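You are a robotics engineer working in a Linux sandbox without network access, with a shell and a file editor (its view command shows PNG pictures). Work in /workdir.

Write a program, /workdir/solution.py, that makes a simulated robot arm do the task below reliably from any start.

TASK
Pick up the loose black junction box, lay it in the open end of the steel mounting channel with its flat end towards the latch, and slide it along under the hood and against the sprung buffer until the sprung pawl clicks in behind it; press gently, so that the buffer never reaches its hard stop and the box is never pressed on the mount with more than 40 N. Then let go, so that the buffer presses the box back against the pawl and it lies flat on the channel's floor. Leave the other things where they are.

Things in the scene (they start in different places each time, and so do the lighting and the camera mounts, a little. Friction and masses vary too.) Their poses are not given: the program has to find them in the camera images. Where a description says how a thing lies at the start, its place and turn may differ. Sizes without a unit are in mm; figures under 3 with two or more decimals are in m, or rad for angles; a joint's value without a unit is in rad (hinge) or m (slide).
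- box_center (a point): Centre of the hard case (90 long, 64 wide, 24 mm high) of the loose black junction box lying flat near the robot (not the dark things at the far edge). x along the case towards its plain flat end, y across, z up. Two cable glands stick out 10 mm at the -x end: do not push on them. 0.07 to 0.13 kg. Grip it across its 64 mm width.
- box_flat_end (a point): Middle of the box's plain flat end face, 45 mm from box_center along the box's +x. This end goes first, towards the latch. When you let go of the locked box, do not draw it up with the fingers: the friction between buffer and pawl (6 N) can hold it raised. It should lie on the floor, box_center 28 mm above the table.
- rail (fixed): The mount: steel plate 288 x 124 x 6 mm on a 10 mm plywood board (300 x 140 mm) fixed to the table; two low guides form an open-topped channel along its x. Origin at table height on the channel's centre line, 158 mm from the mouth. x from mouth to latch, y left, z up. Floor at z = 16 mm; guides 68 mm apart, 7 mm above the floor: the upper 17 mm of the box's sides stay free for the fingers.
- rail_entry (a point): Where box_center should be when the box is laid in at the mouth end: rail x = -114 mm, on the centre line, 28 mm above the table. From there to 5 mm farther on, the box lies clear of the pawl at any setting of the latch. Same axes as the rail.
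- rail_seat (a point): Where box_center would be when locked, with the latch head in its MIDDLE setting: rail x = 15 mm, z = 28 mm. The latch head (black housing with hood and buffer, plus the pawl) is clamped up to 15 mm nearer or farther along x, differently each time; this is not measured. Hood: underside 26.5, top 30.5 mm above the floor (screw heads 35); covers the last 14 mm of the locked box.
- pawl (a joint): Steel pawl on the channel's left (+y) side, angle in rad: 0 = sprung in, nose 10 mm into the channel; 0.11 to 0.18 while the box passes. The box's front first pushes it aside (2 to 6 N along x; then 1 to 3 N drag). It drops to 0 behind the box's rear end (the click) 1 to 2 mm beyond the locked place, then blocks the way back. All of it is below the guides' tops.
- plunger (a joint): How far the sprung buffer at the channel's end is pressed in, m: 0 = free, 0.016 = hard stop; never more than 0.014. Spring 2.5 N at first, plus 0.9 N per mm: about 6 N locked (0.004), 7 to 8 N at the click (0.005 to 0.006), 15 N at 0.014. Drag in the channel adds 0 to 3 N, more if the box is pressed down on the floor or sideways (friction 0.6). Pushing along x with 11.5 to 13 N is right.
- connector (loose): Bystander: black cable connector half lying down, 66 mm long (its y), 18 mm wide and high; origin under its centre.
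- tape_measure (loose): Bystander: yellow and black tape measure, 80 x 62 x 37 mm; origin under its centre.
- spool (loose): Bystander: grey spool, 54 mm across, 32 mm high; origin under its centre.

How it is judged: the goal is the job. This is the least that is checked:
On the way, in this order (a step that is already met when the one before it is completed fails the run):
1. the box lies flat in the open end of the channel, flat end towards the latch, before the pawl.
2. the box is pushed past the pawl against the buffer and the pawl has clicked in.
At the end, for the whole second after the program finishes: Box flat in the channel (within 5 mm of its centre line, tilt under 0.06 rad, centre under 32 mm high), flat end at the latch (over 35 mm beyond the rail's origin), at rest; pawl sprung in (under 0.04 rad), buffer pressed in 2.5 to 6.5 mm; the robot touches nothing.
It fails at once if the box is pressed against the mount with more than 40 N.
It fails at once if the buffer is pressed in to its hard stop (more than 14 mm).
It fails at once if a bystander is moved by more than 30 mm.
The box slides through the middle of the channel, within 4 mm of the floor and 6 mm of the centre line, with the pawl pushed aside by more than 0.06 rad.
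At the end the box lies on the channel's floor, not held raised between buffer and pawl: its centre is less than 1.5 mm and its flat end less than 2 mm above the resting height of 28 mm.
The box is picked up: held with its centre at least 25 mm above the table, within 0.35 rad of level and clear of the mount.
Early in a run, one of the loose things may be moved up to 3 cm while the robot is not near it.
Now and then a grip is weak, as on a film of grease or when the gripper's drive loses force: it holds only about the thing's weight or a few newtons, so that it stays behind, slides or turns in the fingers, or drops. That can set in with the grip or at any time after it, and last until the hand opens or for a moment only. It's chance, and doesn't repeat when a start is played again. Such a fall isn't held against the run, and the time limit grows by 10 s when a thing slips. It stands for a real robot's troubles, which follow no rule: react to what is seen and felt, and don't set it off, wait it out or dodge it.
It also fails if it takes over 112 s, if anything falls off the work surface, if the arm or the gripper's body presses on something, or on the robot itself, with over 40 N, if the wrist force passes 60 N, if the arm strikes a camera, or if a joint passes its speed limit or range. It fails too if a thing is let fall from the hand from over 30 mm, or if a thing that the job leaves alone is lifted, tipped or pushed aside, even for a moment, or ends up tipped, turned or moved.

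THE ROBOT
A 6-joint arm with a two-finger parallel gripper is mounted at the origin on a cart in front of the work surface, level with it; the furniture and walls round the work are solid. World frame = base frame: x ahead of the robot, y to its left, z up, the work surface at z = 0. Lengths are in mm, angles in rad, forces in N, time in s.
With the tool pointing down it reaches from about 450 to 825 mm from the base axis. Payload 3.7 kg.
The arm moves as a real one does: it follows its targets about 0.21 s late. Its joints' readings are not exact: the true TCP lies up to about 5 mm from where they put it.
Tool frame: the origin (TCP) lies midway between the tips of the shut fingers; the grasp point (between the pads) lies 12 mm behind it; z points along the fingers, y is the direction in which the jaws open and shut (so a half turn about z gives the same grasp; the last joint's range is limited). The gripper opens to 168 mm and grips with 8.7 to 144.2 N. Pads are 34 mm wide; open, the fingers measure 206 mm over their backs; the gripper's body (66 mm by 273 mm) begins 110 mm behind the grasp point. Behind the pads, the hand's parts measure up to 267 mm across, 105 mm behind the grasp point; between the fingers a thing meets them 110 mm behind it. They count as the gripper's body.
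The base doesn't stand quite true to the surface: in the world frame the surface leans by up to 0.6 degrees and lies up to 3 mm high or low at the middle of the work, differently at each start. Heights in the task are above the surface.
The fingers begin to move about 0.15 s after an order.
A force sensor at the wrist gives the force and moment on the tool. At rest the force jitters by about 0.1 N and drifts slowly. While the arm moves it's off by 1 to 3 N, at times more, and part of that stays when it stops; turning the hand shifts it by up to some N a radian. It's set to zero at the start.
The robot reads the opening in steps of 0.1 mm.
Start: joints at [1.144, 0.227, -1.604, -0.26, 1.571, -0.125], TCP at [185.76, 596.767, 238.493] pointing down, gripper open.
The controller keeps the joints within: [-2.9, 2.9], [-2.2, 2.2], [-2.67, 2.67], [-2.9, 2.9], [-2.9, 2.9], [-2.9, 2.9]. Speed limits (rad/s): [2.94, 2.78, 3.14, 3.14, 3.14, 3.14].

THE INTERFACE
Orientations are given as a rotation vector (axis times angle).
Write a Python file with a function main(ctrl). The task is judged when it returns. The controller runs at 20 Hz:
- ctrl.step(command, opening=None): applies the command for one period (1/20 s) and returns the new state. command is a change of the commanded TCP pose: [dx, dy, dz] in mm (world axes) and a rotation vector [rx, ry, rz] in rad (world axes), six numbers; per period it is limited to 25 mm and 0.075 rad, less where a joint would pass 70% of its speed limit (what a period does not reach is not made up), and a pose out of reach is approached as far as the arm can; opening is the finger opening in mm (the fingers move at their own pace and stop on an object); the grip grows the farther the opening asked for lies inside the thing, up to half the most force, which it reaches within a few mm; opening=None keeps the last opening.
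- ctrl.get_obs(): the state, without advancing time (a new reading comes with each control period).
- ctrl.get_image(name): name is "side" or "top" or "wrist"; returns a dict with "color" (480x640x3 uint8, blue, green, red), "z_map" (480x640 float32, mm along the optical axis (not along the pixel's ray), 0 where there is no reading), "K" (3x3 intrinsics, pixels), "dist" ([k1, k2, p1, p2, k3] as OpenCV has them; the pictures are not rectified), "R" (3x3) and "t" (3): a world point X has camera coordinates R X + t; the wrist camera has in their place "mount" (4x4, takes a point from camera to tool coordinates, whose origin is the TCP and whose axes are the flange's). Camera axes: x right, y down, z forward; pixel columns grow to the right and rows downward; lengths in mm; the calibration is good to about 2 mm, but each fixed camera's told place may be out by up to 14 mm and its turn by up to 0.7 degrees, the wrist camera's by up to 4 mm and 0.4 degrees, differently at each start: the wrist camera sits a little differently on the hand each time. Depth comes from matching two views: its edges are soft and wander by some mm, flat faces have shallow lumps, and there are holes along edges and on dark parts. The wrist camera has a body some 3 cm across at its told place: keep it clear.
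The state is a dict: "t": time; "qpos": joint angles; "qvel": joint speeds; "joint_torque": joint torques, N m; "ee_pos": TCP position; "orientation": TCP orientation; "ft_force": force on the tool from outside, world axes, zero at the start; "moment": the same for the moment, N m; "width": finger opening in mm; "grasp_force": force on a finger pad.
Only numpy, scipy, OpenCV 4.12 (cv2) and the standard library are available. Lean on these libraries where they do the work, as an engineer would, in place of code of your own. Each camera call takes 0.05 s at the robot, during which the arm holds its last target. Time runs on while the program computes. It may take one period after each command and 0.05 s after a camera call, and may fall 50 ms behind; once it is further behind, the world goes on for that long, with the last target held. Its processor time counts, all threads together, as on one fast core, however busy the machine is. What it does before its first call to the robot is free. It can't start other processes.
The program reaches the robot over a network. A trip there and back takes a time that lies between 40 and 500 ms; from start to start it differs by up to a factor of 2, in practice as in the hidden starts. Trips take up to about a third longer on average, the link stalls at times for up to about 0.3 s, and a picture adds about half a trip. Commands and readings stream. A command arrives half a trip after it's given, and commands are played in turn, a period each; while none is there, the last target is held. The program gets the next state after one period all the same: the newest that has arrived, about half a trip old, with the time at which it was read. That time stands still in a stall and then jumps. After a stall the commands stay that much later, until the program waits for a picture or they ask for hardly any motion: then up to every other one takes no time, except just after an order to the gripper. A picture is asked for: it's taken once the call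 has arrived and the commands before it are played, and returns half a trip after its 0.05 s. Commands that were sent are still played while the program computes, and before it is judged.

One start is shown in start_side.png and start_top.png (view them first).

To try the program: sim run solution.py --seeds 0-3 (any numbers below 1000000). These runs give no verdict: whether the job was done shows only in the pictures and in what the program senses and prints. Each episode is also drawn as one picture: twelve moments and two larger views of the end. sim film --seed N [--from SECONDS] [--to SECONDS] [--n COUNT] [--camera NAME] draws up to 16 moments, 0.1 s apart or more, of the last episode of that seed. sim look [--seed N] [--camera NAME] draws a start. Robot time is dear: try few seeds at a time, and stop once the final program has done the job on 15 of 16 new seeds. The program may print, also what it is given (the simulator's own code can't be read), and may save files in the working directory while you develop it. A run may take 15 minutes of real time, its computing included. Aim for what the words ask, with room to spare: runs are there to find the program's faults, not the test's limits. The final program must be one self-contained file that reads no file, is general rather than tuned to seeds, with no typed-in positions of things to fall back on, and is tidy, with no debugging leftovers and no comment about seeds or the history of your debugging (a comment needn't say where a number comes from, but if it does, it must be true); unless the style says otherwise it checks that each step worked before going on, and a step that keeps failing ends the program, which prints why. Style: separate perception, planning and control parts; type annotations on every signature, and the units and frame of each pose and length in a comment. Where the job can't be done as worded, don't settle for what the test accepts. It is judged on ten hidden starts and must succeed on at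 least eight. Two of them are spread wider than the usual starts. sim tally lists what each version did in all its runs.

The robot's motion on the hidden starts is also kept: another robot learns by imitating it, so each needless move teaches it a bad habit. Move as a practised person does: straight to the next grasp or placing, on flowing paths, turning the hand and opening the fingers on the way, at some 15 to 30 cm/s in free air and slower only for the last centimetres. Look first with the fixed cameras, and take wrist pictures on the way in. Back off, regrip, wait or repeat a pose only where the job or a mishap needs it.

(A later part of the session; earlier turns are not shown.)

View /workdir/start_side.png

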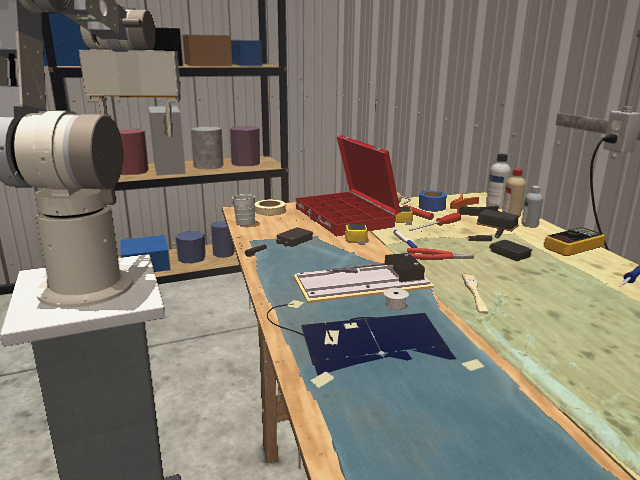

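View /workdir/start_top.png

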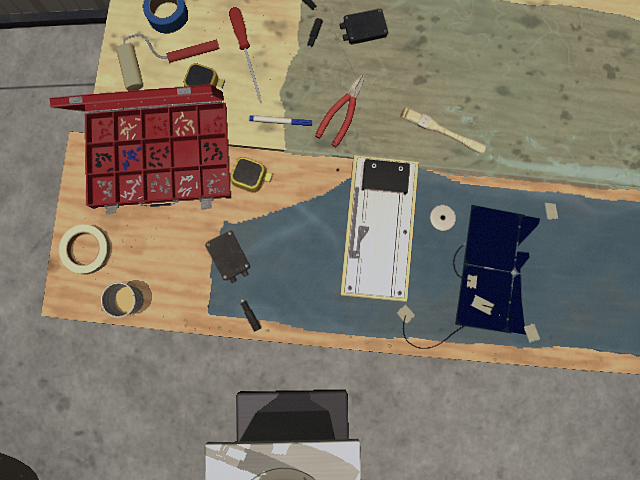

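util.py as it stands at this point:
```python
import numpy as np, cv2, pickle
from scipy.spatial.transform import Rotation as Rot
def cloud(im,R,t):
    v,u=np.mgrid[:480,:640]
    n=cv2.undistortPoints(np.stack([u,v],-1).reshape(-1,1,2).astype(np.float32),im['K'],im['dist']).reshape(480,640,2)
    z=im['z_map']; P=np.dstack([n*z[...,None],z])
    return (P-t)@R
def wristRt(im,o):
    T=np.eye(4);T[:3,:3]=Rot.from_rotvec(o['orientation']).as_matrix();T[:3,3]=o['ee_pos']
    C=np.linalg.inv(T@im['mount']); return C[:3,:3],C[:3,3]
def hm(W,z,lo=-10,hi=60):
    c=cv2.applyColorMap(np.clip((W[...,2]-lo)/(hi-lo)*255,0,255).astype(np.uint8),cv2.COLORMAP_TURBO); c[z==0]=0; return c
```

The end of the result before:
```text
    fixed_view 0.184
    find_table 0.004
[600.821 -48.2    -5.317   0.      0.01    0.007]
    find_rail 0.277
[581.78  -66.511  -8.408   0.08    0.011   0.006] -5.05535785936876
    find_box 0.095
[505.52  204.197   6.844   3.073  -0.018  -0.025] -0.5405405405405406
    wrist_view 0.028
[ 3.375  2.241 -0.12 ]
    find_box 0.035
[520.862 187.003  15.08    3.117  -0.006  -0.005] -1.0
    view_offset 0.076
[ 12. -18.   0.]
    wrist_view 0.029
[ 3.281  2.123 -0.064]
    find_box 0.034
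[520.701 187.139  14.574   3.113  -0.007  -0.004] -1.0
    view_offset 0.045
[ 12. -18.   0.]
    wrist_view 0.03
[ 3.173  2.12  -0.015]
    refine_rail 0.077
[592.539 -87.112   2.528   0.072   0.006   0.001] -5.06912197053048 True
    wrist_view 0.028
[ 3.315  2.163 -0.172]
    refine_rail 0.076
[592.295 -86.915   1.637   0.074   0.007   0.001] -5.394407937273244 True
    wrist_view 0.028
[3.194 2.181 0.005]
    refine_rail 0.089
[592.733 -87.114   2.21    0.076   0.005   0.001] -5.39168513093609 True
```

```bash
cd /workdir; cat > part2.py <<'E'


# ---------------------------------------------------------------------------------------------
# Planning
# ---------------------------------------------------------------------------------------------

PERIOD = 0.05          # s
TRAVEL_SPEED = 290.0   # mm/s
TURN_SPEED = 1.2       # rad/s
ACCELERATION = 550.0   # mm/s^2
TIP_ABOVE_BASE = 11.5  # mm, box frame: fingertips above the box's underside, clear of the guides
HAND_DOWN = make_pose([0, 0, 0], roll=np.pi)  # turns an upright frame into a tool frame


def hand_over(box: Array, along: float = 0.0) -> Array:
    """Tool pose (mm, world) that grips a box (mm, world) `along` mm ahead of its centre."""
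    return box @ make_pose([along, 0, TIP_ABOVE_BASE - BOX_HALF[2]]) @ HAND_DOWN


def upright(pose: Array) -> Array:
    """The pose (mm, world) with its z axis set vertical."""
    return make_pose(pose[:3, 3], euler(pose)[0])


def in_channel(rail: Rail, x: float, y: float = 0.0, lift: float = 0.0) -> Array:
    """Pose (mm, world) of a box at x and y (mm, rail frame), `lift` mm above the floor."""
    return rail.pose @ make_pose([x, y, REST_Z + lift])


def plan_path(start: Array, goal: Array, leave: Any = (0, 0, 0), arrive: Any = (0, 0, 0),
              speed: float = TRAVEL_SPEED, end_speed: float = 0.0) -> list[Array]:
    """Tool poses (mm, world), a period apart, on a smooth curve from start to goal.

    The curve leaves along `leave` and comes in from the side of `arrive` (both mm, world; the
    longer, the wider the arc). Speeds in mm/s. The hand has turned before it arrives.
    """
    first, last = start[:3, 3], goal[:3, 3]
    handles = np.array([first, first + leave, last + arrive, last])
    curve = BPoly(handles[:, None, :], [0, 1])(np.linspace(0, 1, 200))
    arc = np.r_[0, np.cumsum(np.linalg.norm(np.diff(curve, axis=0), axis=1) + 1e-6)]
    angles, turn = euler(start @ HAND_DOWN), euler(goal @ HAND_DOWN) - euler(start @ HAND_DOWN)
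    limit = np.minimum(speed, np.sqrt(np.minimum(2 * ACCELERATION * arc,
                                                 ACCELERATION * (arc[-1] - arc) + end_speed ** 2)))
    times = np.r_[0, np.cumsum(2 * np.diff(arc) / (limit[1:] + limit[:-1]))]
    count = int(np.ceil(max(times[-1], 1.9 * np.linalg.norm(turn) / TURN_SPEED) / PERIOD))
    progress = np.arange(1, count + 1) / count
    positions = np.transpose([np.interp(progress * times[-1], times, axis) for axis in curve.T])
    turned = np.minimum(progress / 0.8, 1.0)
    turned = turned ** 2 * (3 - 2 * turned)
    return [make_pose(position, *(angles + share * turn)) @ HAND_DOWN
            for position, share in zip(positions, turned)]


def choose_grip(view: View, box: Array) -> tuple[float, float]:
    """Place along the box (mm, box frame) and opening (mm) that keep the fingers off its neighbours."""
    x, y, z = to_local(box, view.points[view.valid & ~view.hand]).T
    in_the_way = (z > TIP_ABOVE_BASE - BOX_HALF[2] - 2.5) & (abs(y) > BOX_HALF[1] + 4)
    choices = [(along, opening) for opening in (82.0, 72.0) for along in (0.0, -10.0, 6.0, -20.0)]
    blocked = [np.count_nonzero(in_the_way & (abs(x - along) < PAD_FRONT_X + 3)
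                                & (abs(y) < opening / 2 + FINGER_THICK + 2)) // 15
               for along, opening in choices]
    return choices[int(np.argmin(blocked))]


# ---------------------------------------------------------------------------------------------
# Control
# ---------------------------------------------------------------------------------------------

class Arm:
    """Streams tool poses to the controller and keeps its latest readings."""

    def __init__(self, ctrl: Any) -> None:
        self.ctrl = ctrl
        self.state = ctrl.get_obs()
        self.target = self.tool  # mm, world: the commanded tool pose

    @property
    def tool(self) -> Array:
        """The tool's pose as read: mm, world."""
        pose = make_pose(self.state["ee_pos"])
        pose[:3, :3] = Rotation.from_rotvec(self.state["orientation"]).as_matrix()
        return pose

    @property
    def force(self) -> Array:
        """Force on the tool: N, world."""
        return np.asarray(self.state["ft_force"])

    def step(self, target: Array, opening: float | None = None) -> None:
        """Command a tool pose (mm, world) and an opening (mm) for one period."""
        turn = Rotation.from_matrix(target[:3, :3] @ self.target[:3, :3].T).as_rotvec()
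        self.state = self.ctrl.step(np.r_[target[:3, 3] - self.target[:3, 3], turn], opening)
        self.target = target

    def follow(self, path: list[Array], opening: float | None = None,
               watch: Callable[[], None] | None = None) -> None:
        """Run through tool poses (mm, world), calling `watch` after each; opening in mm."""
        for target in path:
            self.step(target, opening)
            if watch:
                watch()

    def hold(self, seconds: float, opening: float | None = None) -> None:
        self.follow([self.target] * round(seconds / PERIOD), opening)

    def look(self) -> View:
        """Take a wrist picture once the arm has nearly caught up with its target."""
        self.hold(0.2)
        image = self.ctrl.get_image("wrist")
        self.state = self.ctrl.get_obs()
        return wrist_view(image, self.tool, self.state["width"])
E
cat > logwrap.py <<'E'


_main = main
def main(ctrl):
    import pickle, os, time
    log = []; pics = []
    class C:
        def get_obs(s): return ctrl.get_obs()
        def step(s, c, opening=None):
            o = ctrl.step(c, opening); log.append((np.array(c), opening, o)); return o
        def get_image(s, n):
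            im = ctrl.get_image(n); pics.append((n, im, ctrl.get_obs(), len(log))); return im
    try:
        _main(C())
    finally:
        k = '%d' % (abs(pics[0][1]['t'][0] * 1000))
        print('log', k)
        pickle.dump((log, pics), open('data/r%s.pkl' % k, 'wb'))
E
cat > probe2_main.py <<'E'

def main(ctrl):
    np.set_printoptions(precision=3,suppress=True,linewidth=200)
    def sh(p): return np.r_[p[:3,3],euler(p)]
    def fix(v,b): return b if gland_side(v,b)>0 else b@make_pose([0,0,0],np.pi)
    arm=Arm(ctrl);top=fixed_view(ctrl.get_image('top'));tb=find_table(top);rail=find_rail(top,tb)
    b=fix(top,find_box(top,tb[2,3],np.zeros(3)))
    arm.follow(plan_path(arm.target,shifted(hand_over(upright(b)),[0,0,85]),arrive=[0,0,60]),90)
    v=arm.look();b=fix(v,find_box(v,tb[2,3],b[:3,3]));off=view_offset(top,v);print(sh(b),off,choose_grip(v,b))
    rail=Rail(shifted(rail.pose,off),rail.latch)
    arm.follow(plan_path(arm.target,hand_over(b),arrive=[0,0,45]),82)
    arm.hold(.3)
    for op in (64,63,62,61,60,58):
        arm.hold(.6,op);print(op,arm.state['width'],arm.state['grasp_force'],arm.force)
    arm.follow(plan_path(arm.target,hand_over(upright(in_channel(rail,ENTRY_X,0,30))),[0,0,70],[0,0,25]))
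    v=arm.look();tool=arm.tool;b=fix(v,find_box(v,tb[2,3],tool[:3,3]));grip=relative(b,tool);print('box in tool',sh(relative(tool@HAND_DOWN,b)))
    rail=refine_rail(v,rail,b);print(sh(rail.pose),rail.latch)
    arm.follow(plan_path(arm.target,in_channel(rail,ENTRY_X,0,2)@grip,arrive=[0,0,15]));arm.hold(.6);f0=arm.force
    def go(x,y,z,tag):
        arm.step(in_channel(rail,x,y,z)@grip);p=relative(rail.pose,arm.tool@np.linalg.inv(grip))[:3,3]-[0,0,28];f=(arm.force-f0)@rail.pose[:3,:3]
        rows.append(np.r_[arm.state['t'],x,y,z,p,f,arm.state['moment'],arm.state['grasp_force']]);return f
    rows=[];z=2
    while z>-4:
        z-=.08
        if go(ENTRY_X,0,z,'dn')[2]>8: break
    for i in range(14): go(ENTRY_X,0,z,'h')
    for i in range(40):
        z+=.06
        if go(ENTRY_X,0,z,'up')[2]<2: break
    for i in range(10): go(ENTRY_X,0,z,'h')
    for sg in (1,-1):
        y=0
        while abs(y)<5:
            y+=.12*sg
            if go(ENTRY_X,y,z,'lat')[1]*sg<-6: break
        for i in range(10): go(ENTRY_X,y,z,'h')
        for yy in np.linspace(y,0,10): go(ENTRY_X,yy,z,'h')
    for x in np.arange(ENTRY_X,rail.seat_x-8,2.): go(x,0,z,'sl')
    for x in np.arange(x,rail.seat_x+5,.5): go(x,0,z,'sl')
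    for i in range(16): go(x,0,z,'h')
    np.save('data/rows.npy',rows)
    arm.hold(.6,82)
    arm.follow(plan_path(arm.target,arm.target@make_pose([-45,0,-70]),[0,0,40]))
    v=arm.look();b=fix(v,find_box(v,tb[2,3],arm.tool[:3,3]));print(sh(relative(rail.pose,b)),rail.seat_x,pawl_is_in(v,rail))
E
cat part1.py part2.py probe2_main.py logwrap.py > probe2.py; sim run probe2.py --seeds 1; python3 -c "
import numpy as np
np.set_printoptions(precision=2,suppress=True,linewidth=200,threshold=100000)
print(np.load('data/rows.npy')[::2])"
```

```text
seed 1: ran (30.62 s, 0.49 s of it while the program computed)
  peaks (forces smoothed over 0.04 s; joint_speed as a share of its limit): {'wrist_N': 15.74, 'joint_speed': 0.2}
  printed:
    [521.472 187.047  14.602  -0.028   0.006   0.005] [ 12. -18.   0.] (6.0, 82.0)
    64 64.386 0.13503797817975283 [-0.823 -0.202  0.541]
    63 63.802 35.40542185306549 [-1.47  -0.461  2.473]
    62 63.656000000000006 70.80414891242981 [-1.675 -0.988  4.428]
    61 63.656000000000006 72.10270643234253 [-1.814 -1.078  5.319]
    60 63.656000000000006 72.10313200950623 [-1.754 -1.034  5.227]
    58 63.656000000000006 72.10312128067017 [-1.846 -0.987  5.213]
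    box in tool [-0.122  0.354  0.417 -0.     0.004 -0.001]
    [592.562 -87.509   2.135   0.072   0.004   0.   ] -5.056871083621156
    [ 7.925  0.994 28.674 -0.003 -0.001  0.003] 9.943128916378843 True
    log 56079
seed 1 drawn, picture: /workdir/pics/film_3_1.png
1 run
[[  12.14 -112.      0.      1.92 -111.63    0.04    3.08   -0.2     0.1    -0.02   -0.02   -0.01   -0.     72.1 ]
 [  12.24 -112.      0.      1.76 -111.71    0.09    2.89   -0.16    0.08    0.13   -0.02   -0.     -0.     72.1 ]
 [  12.33 -112.      0.      1.6  -111.8     0.15    2.71   -0.11   -0.09    0.02   -0.03   -0.01   -0.01   72.1 ]
 [  12.39 -112.      0.      1.44 -111.83    0.17    2.64   -0.04   -0.04   -0.05   -0.03   -0.01    0.     72.1 ]
 [  12.54 -112.      0.      1.28 -111.84    0.18    2.47   -0.29    0.1     0.12   -0.02   -0.02   -0.01   72.1 ]
 [  12.64 -112.      0.      1.12 -111.87    0.2     2.29   -0.27    0.12    0.18   -0.03   -0.02   -0.     72.1 ]
 [  12.72 -112.      0.      0.96 -111.88    0.2     2.15   -0.35    0.08    0.29   -0.02   -0.02   -0.     72.1 ]
 [  12.84 -112.      0.      0.8  -111.9     0.2     1.93   -0.14    0.25    0.1    -0.02   -0.01   -0.     72.1 ]
 [  12.92 -112.      0.      0.64 -111.9     0.16    1.82   -0.2     0.16    0.25   -0.02   -0.02   -0.     72.1 ]
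 [  13.04 -112.      0.      0.48 -111.91    0.15    1.62   -0.27    0.16    0.2    -0.02   -0.01   -0.01   72.1 ]
 [  13.13 -112.      0.      0.32 -111.91    0.15    1.48   -0.19    0.14    0.29   -0.02   -0.02   -0.01   72.1 ]
 [  13.21 -112.      0.      0.16 -111.91    0.15    1.36   -0.23    0.13    0.31   -0.03   -0.02   -0.01   72.1 ]
 [  13.34 -112.      0.     -0.   -111.91    0.15    1.15   -0.09    0.22    0.09   -0.03   -0.01   -0.     72.1 ]
 [  13.44 -112.      0.     -0.16 -111.91    0.15    0.98   -0.3     0.03    0.05   -0.03   -0.02   -0.     72.1 ]
 [  13.49 -112.      0.     -0.32 -111.91    0.15    0.91   -0.24    0.19    0.45   -0.     -0.     -0.01   72.1 ]
 [  13.63 -112.      0.     -0.48 -111.76    0.08    0.82   -0.87    0.41    3.37    0.15    0.34   -0.     72.1 ]
 [  13.73 -112.      0.     -0.64 -111.66    0.04    0.78   -1.35    0.68    5.73    0.22    0.59    0.01   72.1 ]
 [  13.84 -112.      0.     -0.8  -111.52    0.01    0.74   -1.86    0.91    8.26    0.36    0.85    0.02   72.1 ]
 [  13.93 -112.      0.     -0.8  -111.39   -0.03    0.73   -2.31    1.2    10.27    0.45    1.      0.02   72.1 ]
 [  14.03 -112.      0.     -0.8  -111.24   -0.06    0.72   -2.57    1.33   12.13    0.54    1.13    0.02   72.1 ]
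 [  14.14 -112.      0.     -0.8  -111.07   -0.11    0.72   -3.07    1.42   14.4     0.63    1.29    0.02   72.1 ]
 [  14.23 -112.      0.     -0.8  -110.98   -0.13    0.71   -3.1     1.46   15.49    0.68    1.35    0.03   72.1 ]
 [  14.34 -112.      0.     -0.8  -110.94   -0.15    0.71   -3.58    1.73   16.01    0.73    1.48    0.03   72.1 ]
 [  14.42 -112.      0.     -0.8  -110.94   -0.15    0.71   -3.58    1.7    15.77    0.74    1.47    0.03   72.1 ]
 [  14.54 -112.      0.     -0.8  -110.93   -0.15    0.71   -3.7     1.82   16.18    0.77    1.53    0.03   72.1 ]
 [  14.63 -112.      0.     -0.68 -110.93   -0.15    0.71   -3.65    1.62   16.05    0.78    1.53    0.03   72.1 ]
 [  14.7  -112.      0.     -0.56 -110.92   -0.15    0.71   -3.46    1.8    15.98    0.77    1.52    0.03   72.1 ]
 [  14.84 -112.      0.     -0.44 -110.93   -0.15    0.71   -3.66    1.76   16.15    0.76    1.51    0.02   72.1 ]
 [  14.93 -112.      0.     -0.32 -110.92   -0.15    0.71   -3.7     1.86   16.11    0.77    1.52    0.03   72.1 ]
 [  15.04 -112.      0.     -0.2  -110.93   -0.15    0.71   -3.59    1.8    16.07    0.77    1.51    0.03   72.1 ]
 [  15.14 -112.      0.     -0.08 -110.93   -0.15    0.71   -3.63    1.78   16.06    0.77    1.51    0.04   72.1 ]
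 [  15.24 -112.      0.      0.04 -110.93   -0.15    0.71   -3.58    1.86   16.06    0.77    1.52    0.03   72.1 ]
 [  15.32 -112.      0.      0.16 -110.94   -0.15    0.72   -1.75    1.08   14.47    0.56    0.97    0.01   72.1 ]
 [  15.43 -112.      0.      0.28 -110.97   -0.14    0.78    1.21   -0.36   10.38    0.09    0.01   -0.02   72.1 ]
 [  15.53 -112.      0.      0.4  -111.03   -0.12    0.8     1.6    -0.63    8.58   -0.04   -0.17    0.     72.1 ]
 [  15.63 -112.      0.      0.52 -111.16   -0.06    0.81    1.31   -0.65    7.44   -0.05   -0.14   -0.     72.1 ]
 [  15.74 -112.      0.      0.64 -111.27   -0.      0.82    1.12   -0.35    6.43   -0.03   -0.13   -0.01   72.1 ]
 [  15.82 -112.      0.      0.76 -111.36    0.04    0.82    0.96   -0.27    5.58   -0.04   -0.1    -0.     72.1 ]
 [  15.93 -112.      0.      0.88 -111.55    0.12    0.8     0.84   -0.27    5.54   -0.03   -0.1    -0.01   72.1 ]
 [  16.02 -112.      0.      1.   -111.78    0.22    0.81    0.37   -0.16    3.75   -0.04   -0.07   -0.     72.1 ]
 [  16.14 -112.      0.      1.12 -112.03    0.34    0.85   -0.2    -0.01    0.86   -0.02   -0.02   -0.01   72.1 ]
 [  16.24 -112.      0.      1.12 -112.14    0.39    0.93   -0.4     0.25   -0.     -0.03   -0.     -0.01   72.1 ]
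 [  16.32 -112.      0.      1.12 -112.12    0.38    1.08   -0.22    0.2     0.05   -0.02   -0.02   -0.     72.1 ]
 [  16.43 -112.      0.      1.12 -112.1     0.37    1.27   -0.23   -0.01   -0.07   -0.02   -0.02   -0.     72.1 ]
 [  16.54 -112.      0.      1.12 -112.06    0.36    1.43   -0.41    0.05    0.04   -0.03   -0.01   -0.     72.1 ]
 [  16.64 -112.      0.      1.12 -112.05    0.35    1.47   -0.13    0.1    -0.05   -0.03   -0.02   -0.     72.1 ]
 [  16.73 -112.      0.24    1.12 -112.07    0.34    1.47   -0.26    0.15    0.03   -0.02   -0.01    0.     72.1 ]
 [  16.82 -112.      0.48    1.12 -112.09    0.29    1.47   -0.38    0.06   -0.09   -0.03   -0.02   -0.     72.1 ]
 [  16.94 -112.      0.72    1.12 -112.09    0.26    1.49   -0.29    0.09    0.04   -0.02   -0.02    0.     72.1 ]
 [  17.01 -112.      0.96    1.12 -112.09    0.25    1.5    -0.33    0.08   -0.06   -0.03   -0.01   -0.01   72.1 ]
 [  17.14 -112.      1.2     1.12 -112.06    0.23    1.58   -0.29    0.05   -0.12   -0.03   -0.01   -0.01   72.1 ]
 [  17.23 -112.      1.44    1.12 -111.99    0.34    1.64   -0.24    0.06   -0.05   -0.03   -0.01   -0.01   72.1 ]
 [  17.33 -112.      1.68    1.12 -111.88    0.63    1.7    -0.42    0.05   -0.31   -0.02   -0.01   -0.01   72.1 ]
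 [  17.44 -112.      1.92    1.12 -111.73    0.99    1.77   -0.21    0.07   -0.05   -0.02   -0.03   -0.01   72.1 ]
 [  17.51 -112.      2.16    1.12 -111.65    1.2     1.82   -0.02    0.07   -0.18   -0.02   -0.03   -0.     72.1 ]
 [  17.62 -112.      2.4     1.12 -111.78    1.56    1.72   -0.3     0.26   -0.15   -0.02   -0.      0.     72.1 ]
 [  17.73 -112.      2.64    1.12 -111.94    1.87    1.6    -0.16    0.47   -0.14   -0.03   -0.01    0.     72.1 ]
 [  17.83 -112.      2.88    1.12 -112.02    2.15    1.54   -0.22    0.35   -0.07   -0.03   -0.01   -0.     72.1 ]
 [  17.93 -112.      3.12    1.12 -112.02    2.22    1.58   -0.16   -0.39   -0.27   -0.27   -0.02   -0.01   72.1 ]
 [  18.01 -112.      3.36    1.12 -112.02    2.24    1.63   -0.18   -1.3    -0.37   -0.49   -0.05   -0.03   72.1 ]
 [  18.12 -112.      3.6     1.12 -112.03    2.27    1.69    0.01   -2.82   -0.62   -0.91   -0.11   -0.06   72.1 ]
 [  18.23 -112.      3.84    1.12 -112.04    2.29    1.75    0.02   -4.4    -0.78   -1.36   -0.17   -0.1    72.1 ]
 [  18.33 -112.      4.08    1.12 -112.05    2.31    1.81    0.43   -5.99   -1.16   -1.81   -0.26   -0.13   72.1 ]
 [  18.44 -112.      4.2     1.12 -112.06    2.33    1.86    0.33   -6.67   -0.93   -2.03   -0.3    -0.15   72.1 ]
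 [  18.52 -112.      4.2     1.12 -112.07    2.34    1.91    0.45   -7.3    -1.12   -2.21   -0.36   -0.16   72.1 ]
 [  18.64 -112.      4.2     1.12 -112.09    2.36    1.97    0.74   -8.34   -1.3    -2.48   -0.42   -0.18   72.1 ]
 [  18.74 -112.      4.2     1.12 -112.1     2.37    2.02    0.64   -8.76   -1.43   -2.62   -0.44   -0.18   72.1 ]
 [  18.84 -112.      4.2     1.12 -112.11    2.37    2.04    0.59   -8.9    -1.37   -2.67   -0.42   -0.17   72.1 ]
 [  18.92 -112.      4.2     1.12 -112.11    2.38    2.04    0.77   -9.16   -1.63   -2.7    -0.48   -0.18   72.1 ]
 [  19.03 -112.      3.27    1.12 -112.11    2.38    2.04    0.78   -9.26   -1.53   -2.7    -0.49   -0.19   72.1 ]
 [  19.14 -112.      2.33    1.12 -112.11    2.38    2.05    0.9    -9.18   -1.55   -2.71   -0.48   -0.19   72.1 ]
 [  19.22 -112.      1.4     1.12 -112.11    2.38    2.04    0.87   -9.27   -1.64   -2.72   -0.48   -0.18   72.1 ]
 [  19.3  -112.      0.47    1.12 -112.11    2.38    2.05    0.77   -9.18   -1.62   -2.72   -0.47   -0.19   72.1 ]
 [  19.4  -112.     -0.12    1.12 -112.12    2.35    2.04    0.96   -6.34   -0.89   -1.85   -0.45   -0.16   72.1 ]
 [  19.53 -112.     -0.36    1.12 -112.08    2.28    2.01   -0.57   -3.38   -0.67   -0.99    0.06   -0.06   72.1 ]
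 [  19.63 -112.     -0.6     1.12 -112.01    2.21    1.93   -0.53   -0.89    0.01   -0.26    0.02   -0.02   72.1 ]
 [  19.73 -112.     -0.84    1.12 -111.89    1.7     1.77   -0.35   -0.13   -0.07   -0.05   -0.01   -0.     72.1 ]
 [  19.83 -112.     -1.08    1.12 -111.85    0.93    1.66   -0.06   -0.09   -0.21   -0.03   -0.02    0.     72.1 ]
 [  19.92 -112.     -1.32    1.12 -111.83    0.5     1.62   -0.21   -0.06   -0.05   -0.03   -0.      0.     72.1 ]
 [  20.02 -112.     -1.56    1.12 -111.8     0.09    1.62   -0.25    0.11   -0.26   -0.03   -0.02    0.     72.1 ]
 [  20.14 -112.     -1.8     1.12 -111.8    -0.34    1.65   -0.3     0.12   -0.06   -0.03   -0.01   -0.     72.1 ]
 [  20.22 -112.     -2.04    1.12 -111.83   -0.63    1.65   -0.31    0.36   -0.05   -0.03   -0.01   -0.     72.1 ]
 [  20.32 -112.     -2.28    1.12 -111.86   -0.99    1.64   -0.18    0.11   -0.15   -0.02   -0.01   -0.     72.1 ]
 [  20.43 -112.     -2.52    1.12 -111.87   -1.28    1.64    0.04    0.29   -0.38   -0.03   -0.01    0.     72.1 ]
 [  20.54 -112.     -2.76    1.12 -111.88   -1.56    1.63    0.02    1.51    0.19    0.35   -0.01   -0.05   72.1 ]
 [  20.62 -112.     -3.      1.12 -111.9    -1.6     1.58   -0.      2.87    0.31    0.82    0.02   -0.13   72.1 ]
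 [  20.72 -112.     -3.24    1.12 -111.9    -1.61    1.52   -0.22    3.98    0.66    1.1     0.12   -0.18   72.1 ]
 [  20.84 -112.     -3.48    1.12 -111.88   -1.64    1.46   -0.56    5.75    1.01    1.6     0.26   -0.27   72.1 ]
 [  20.94 -112.     -3.6     1.12 -111.86   -1.65    1.4    -0.67    6.63    0.93    1.83    0.3    -0.31   72.1 ]
 [  21.02 -112.     -3.6     1.12 -111.85   -1.66    1.36   -0.72    7.15    1.16    2.      0.33   -0.32   72.1 ]
 [  21.13 -112.     -3.6     1.12 -111.83   -1.68    1.3    -0.78    8.2     1.25    2.26    0.39   -0.37   72.1 ]
 [  21.23 -112.     -3.6     1.12 -111.81   -1.69    1.26   -0.93    8.67    1.26    2.42    0.42   -0.4    72.1 ]
 [  21.34 -112.     -3.6     1.12 -111.8    -1.69    1.23   -0.96    9.07    1.37    2.5     0.44   -0.41   72.1 ]
 [  21.43 -112.     -3.6     1.12 -111.8    -1.69    1.23   -0.88    9.09    1.6     2.52    0.47   -0.41   72.1 ]
 [  21.54 -112.     -2.8     1.12 -111.8    -1.69    1.22   -0.9     9.08    1.49    2.53    0.45   -0.41   72.1 ]
 [  21.64 -112.     -2.      1.12 -111.8    -1.69    1.22   -0.84    9.21    1.6     2.53    0.46   -0.41   72.1 ]
 [  21.73 -112.     -1.2     1.12 -111.79   -1.69    1.22   -1.03    9.03    1.52    2.52    0.46   -0.41   72.1 ]
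 [  21.84 -112.     -0.4     1.12 -111.8    -1.69    1.22   -1.03    9.18    1.49    2.52    0.45   -0.41   72.1 ]
 [  21.93 -112.      0.      1.12 -111.8    -1.65    1.22   -1.39    6.15    0.27    1.69    0.49   -0.3    72.1 ]
 [  22.03 -108.      0.      1.12 -111.83   -1.62    1.24    0.18    3.6    -0.84    1.01   -0.07   -0.15   72.1 ]
 [  22.12 -104.      0.      1.12 -111.89   -1.59    1.27   -0.04    1.74   -0.61    0.47   -0.02   -0.08   72.1 ]
 [  22.23 -100.      0.      1.12 -111.9    -1.38    1.47   -0.22   -0.1    -0.03   -0.04    0.02   -0.01   72.1 ]
 [  22.33  -96.      0.      1.12 -110.91   -0.7     1.82   -0.84    0.23    0.33   -0.02    0.06   -0.01   72.1 ]
 [  22.43  -92.      0.      1.12 -107.91   -0.6     2.33   -0.1    -0.17    0.11   -0.02    0.01   -0.01   72.1 ]
 [  22.52  -88.      0.      1.12 -104.26   -0.43    2.08   -0.28   -0.11    0.25   -0.03   -0.01    0.01   72.1 ]
 [  22.62  -84.      0.      1.12 -100.59   -0.12    1.62   -0.52    0.07    0.07   -0.02   -0.     -0.     72.1 ]
 [  22.73  -80.      0.      1.12  -96.42   -0.04    1.46   -1.75   -2.17   -0.03   -0.58    0.4    -0.03   72.1 ]
 [  22.82  -76.      0.      1.12  -92.82   -0.11    1.47   -1.5    -1.78    0.17   -0.6     0.38   -0.04   72.1 ]
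 [  22.93  -72.      0.      1.12  -88.75   -0.16    1.58   -1.52   -1.63    0.28   -0.63    0.38   -0.03   72.1 ]
 [  23.03  -68.      0.      1.12  -84.37   -0.15    1.62   -1.58   -1.73   -0.2    -0.65    0.35   -0.05   72.1 ]
 [  23.14  -64.      0.      1.12  -79.98   -0.13    1.67   -0.83   -2.19   -0.45   -0.68    0.08   -0.07   72.1 ]
 [  23.23  -60.      0.      1.12  -76.2    -0.16    1.77   -0.44   -2.3     0.11   -0.69    0.08   -0.07   72.1 ]
 [  23.33  -56.      0.      1.12  -72.21   -0.03    1.72   -1.28   -1.82    0.2    -0.67    0.09   -0.05   72.1 ]
 [  23.43  -52.      0.      1.12  -68.57    0.04    1.69   -0.63   -1.83   -0.13   -0.68    0.07   -0.05   72.1 ]
 [  23.54  -48.      0.      1.12  -63.92    0.1     1.65   -0.68   -1.9    -0.25   -0.69    0.09   -0.04   72.1 ]
 [  23.64  -44.      0.      1.12  -59.92    0.12    1.65   -1.22   -2.07   -0.23   -0.69    0.09   -0.03   72.1 ]
 [  23.73  -40.      0.      1.12  -56.25    0.14    1.64   -1.13   -2.22   -0.38   -0.68    0.08   -0.02   72.1 ]
 [  23.84  -36.      0.      1.12  -51.93    0.15    1.63   -0.77   -2.38    0.01   -0.68    0.08   -0.03   72.1 ]
 [  23.93  -32.      0.      1.12  -48.26    0.16    1.63   -0.57   -2.2    -0.16   -0.68    0.07   -0.     72.1 ]
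 [  24.02  -28.      0.      1.12  -44.59    0.16    1.63   -0.53   -1.66   -0.25   -0.68    0.08   -0.01   72.1 ]
 [  24.13  -24.      0.      1.12  -40.26    0.17    1.63   -1.14   -1.86    0.36   -0.67    0.09    0.02   72.1 ]
 [  24.22  -20.      0.      1.12  -36.92    0.16    1.63   -0.94   -1.85    0.23   -0.68    0.08    0.02   72.1 ]
 [  24.32  -16.      0.      1.12  -32.92    0.17    1.63   -0.37   -2.85    0.09   -0.68    0.07    0.03   72.1 ]
 [  24.44  -12.      0.      1.12  -27.92    0.17    1.63   -0.52   -2.21    0.03   -0.68    0.08    0.04   72.1 ]
 [  24.54   -8.      0.      1.12  -23.92    0.17    1.63   -0.41   -2.34   -0.48   -0.67    0.09    0.05   72.1 ]
 [  24.64   -4.      0.      1.12  -19.92    0.17    1.63   -0.67   -1.97   -0.43   -0.67    0.08    0.05   72.1 ]
 [  24.69    0.      0.      1.12  -17.92    0.17    1.63   -0.59   -1.78   -0.34   -0.67    0.07    0.06   72.1 ]
 [  24.84    0.5     0.      1.12  -11.92    0.17    1.63   -0.88   -1.93   -0.16   -0.66    0.09    0.07   72.1 ]
 [  24.91    1.5     0.      1.12   -9.26    0.17    1.63   -0.63   -2.15   -0.39   -0.67    0.08    0.08   72.1 ]
 [  25.02    2.5     0.      1.12   -4.6     0.17    1.63   -0.08   -2.2    -0.01   -0.67    0.06    0.09   72.1 ]
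 [  25.14    3.5     0.      1.12   -1.15    0.24    1.44    0.1    -2.02    0.25   -0.67    0.05    0.1    72.1 ]
 [  25.23    4.5     0.      1.12    0.32    0.27    1.38   -0.53   -2.07    0.07   -0.66    0.06    0.11   72.1 ]
 [  25.33    5.5     0.      1.12    1.62    0.19    1.63   -0.63   -1.95    0.     -0.66    0.08    0.1    72.1 ]
 [  25.43    6.5     0.      1.12    2.79    0.12    1.8    -0.73   -2.12    0.26   -0.66    0.08    0.12   72.1 ]
 [  25.51    7.5     0.      1.12    3.57    0.12    1.8    -0.47   -1.86   -0.34   -0.67    0.08    0.11   72.1 ]
 [  25.64    8.5     0.      1.12    4.78    0.16    1.68   -0.58   -2.2    -0.05   -0.67    0.09    0.12   72.1 ]
 [  25.74    9.5     0.      1.12    5.76    0.17    1.66   -0.58   -2.25   -0.24   -0.66    0.07    0.12   72.1 ]
 [  25.82   10.5     0.      1.12    6.59    0.17    1.65   -0.52   -2.04    0.09   -0.65    0.07    0.12   72.1 ]
 [  25.93   11.5     0.      1.12    7.46    0.2     1.49   -3.74   -1.93    1.64   -0.75    0.91    0.08   72.1 ]
 [  26.04   12.5     0.      1.12    8.58    0.19    1.51   -4.95   -1.35    1.55   -0.51    1.23    0.08   72.1 ]
 [  26.14   13.5     0.      1.12    9.52    0.22    1.45   -5.39   -2.19    2.     -0.69    1.34    0.06   72.1 ]
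 [  26.23   14.5     0.      1.12   10.4     0.22    1.43   -5.94   -1.8     2.68   -0.68    1.53    0.04   72.1 ]
 [  26.33   14.5     0.      1.12   11.35    0.23    1.41   -6.76   -1.52    3.4    -0.66    1.74    0.05   72.1 ]
 [  26.44   14.5     0.      1.12   12.39    0.27    1.38   -7.7    -0.51    4.13   -0.34    1.93   -0.07   72.1 ]
 [  26.54   14.5     0.      1.12   13.32    0.28    1.37   -8.57   -0.99    4.6    -0.49    2.13   -0.1    72.1 ]
 [  26.63   14.5     0.      1.12   13.66    0.35    1.15   -8.75   -1.02    3.8    -0.51    2.24   -0.12   72.1 ]
 [  26.71   14.5     0.      1.12   13.77    0.37    1.06   -9.06   -0.96    3.99   -0.48    2.28   -0.1    72.1 ]
 [  26.8    14.5     0.      1.12   13.87    0.37    1.07   -9.09   -0.97    3.85   -0.46    2.31   -0.11   72.1 ]
 [  26.93   14.5     0.      1.12   13.91    0.37    1.07   -8.97   -0.93    3.73   -0.47    2.32   -0.1    72.1 ]
 [  27.02   14.5     0.      1.12   13.92    0.36    1.07   -8.93   -0.88    3.62   -0.47    2.32   -0.11   72.1 ]]
```

View /workdir/pics/film_3_1.png

```bash
cd /workdir; cat > show.py <<'E'
from util import *
import sys
log,pics=pickle.load(open('data/r%s.pkl'%sys.argv[1],'rb'))
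w=[(im,o) for n,im,o,k in pics if n=='wrist'][-4:]
a=[im['color'] for im,o in w];b=[hm(cloud(im,*wristRt(im,o)),im['z_map'],-5,75) for im,o in w]
cv2.imwrite('m.png',np.vstack([np.hstack(a),np.hstack(b)]))
for n,im,o,k in pics: print(n,o['t'],o['ee_pos'].round(1),abs(o['qvel']).max().round(3),k and log[k-1][2]['t'])
E
python3 show.py 56079
```

View /workdir/m.png

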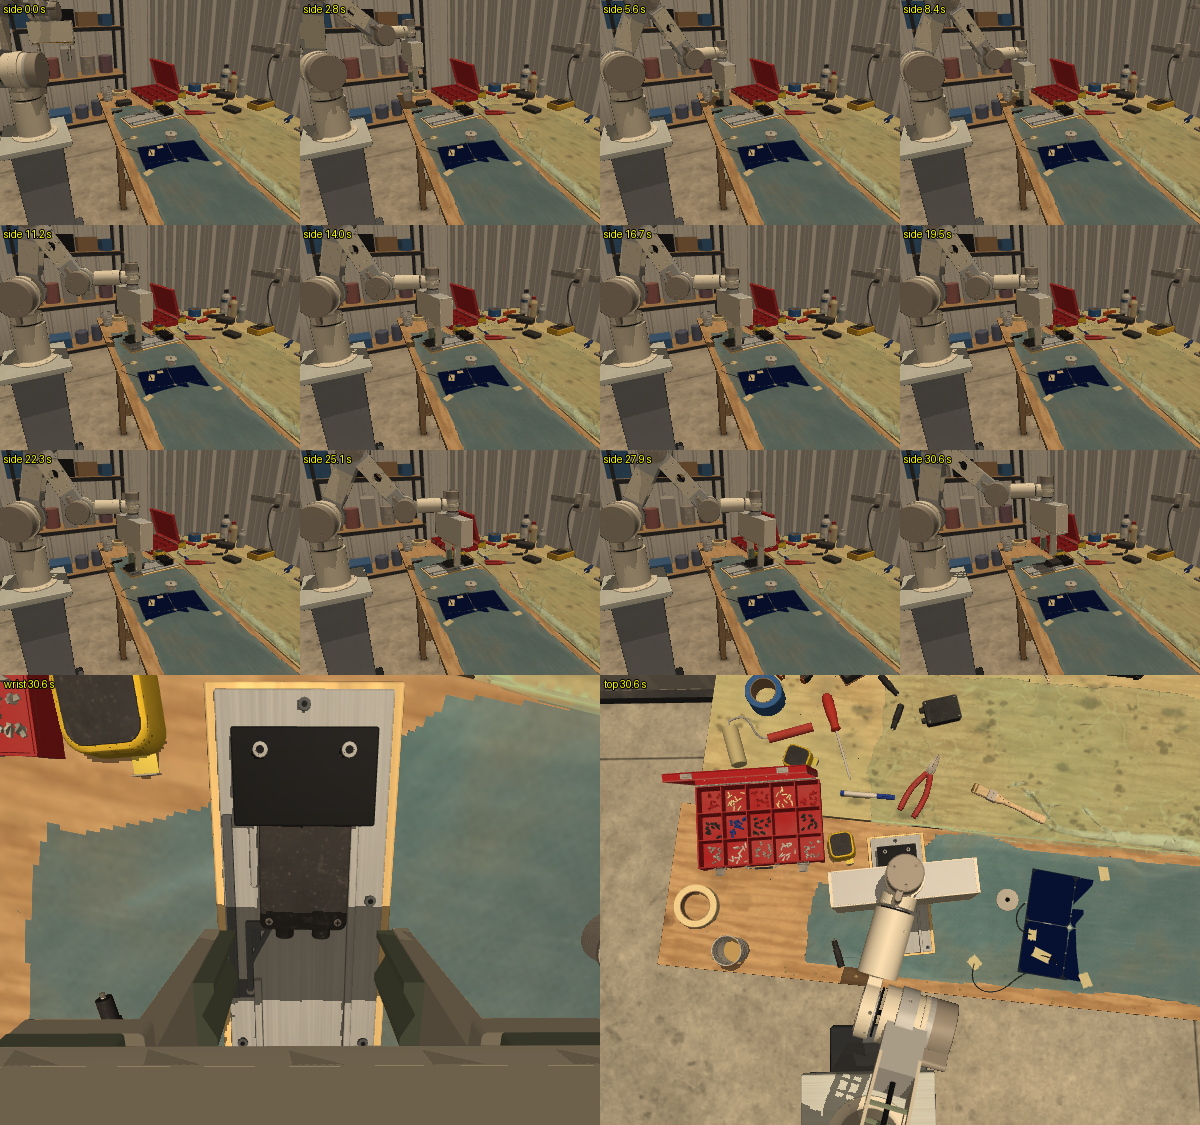

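```text
top 0.2083 [185.7 596.6 238. ] 0.003 0
wrist 3.5667 [505.6 205.1  92.8] 0.016 3.2583
wrist 10.9167 [482.9 -92.6  51. ] 0.018 10.6167
wrist 29.1833 [562.7 -89.8 100.5] 0.007 28.8417
```

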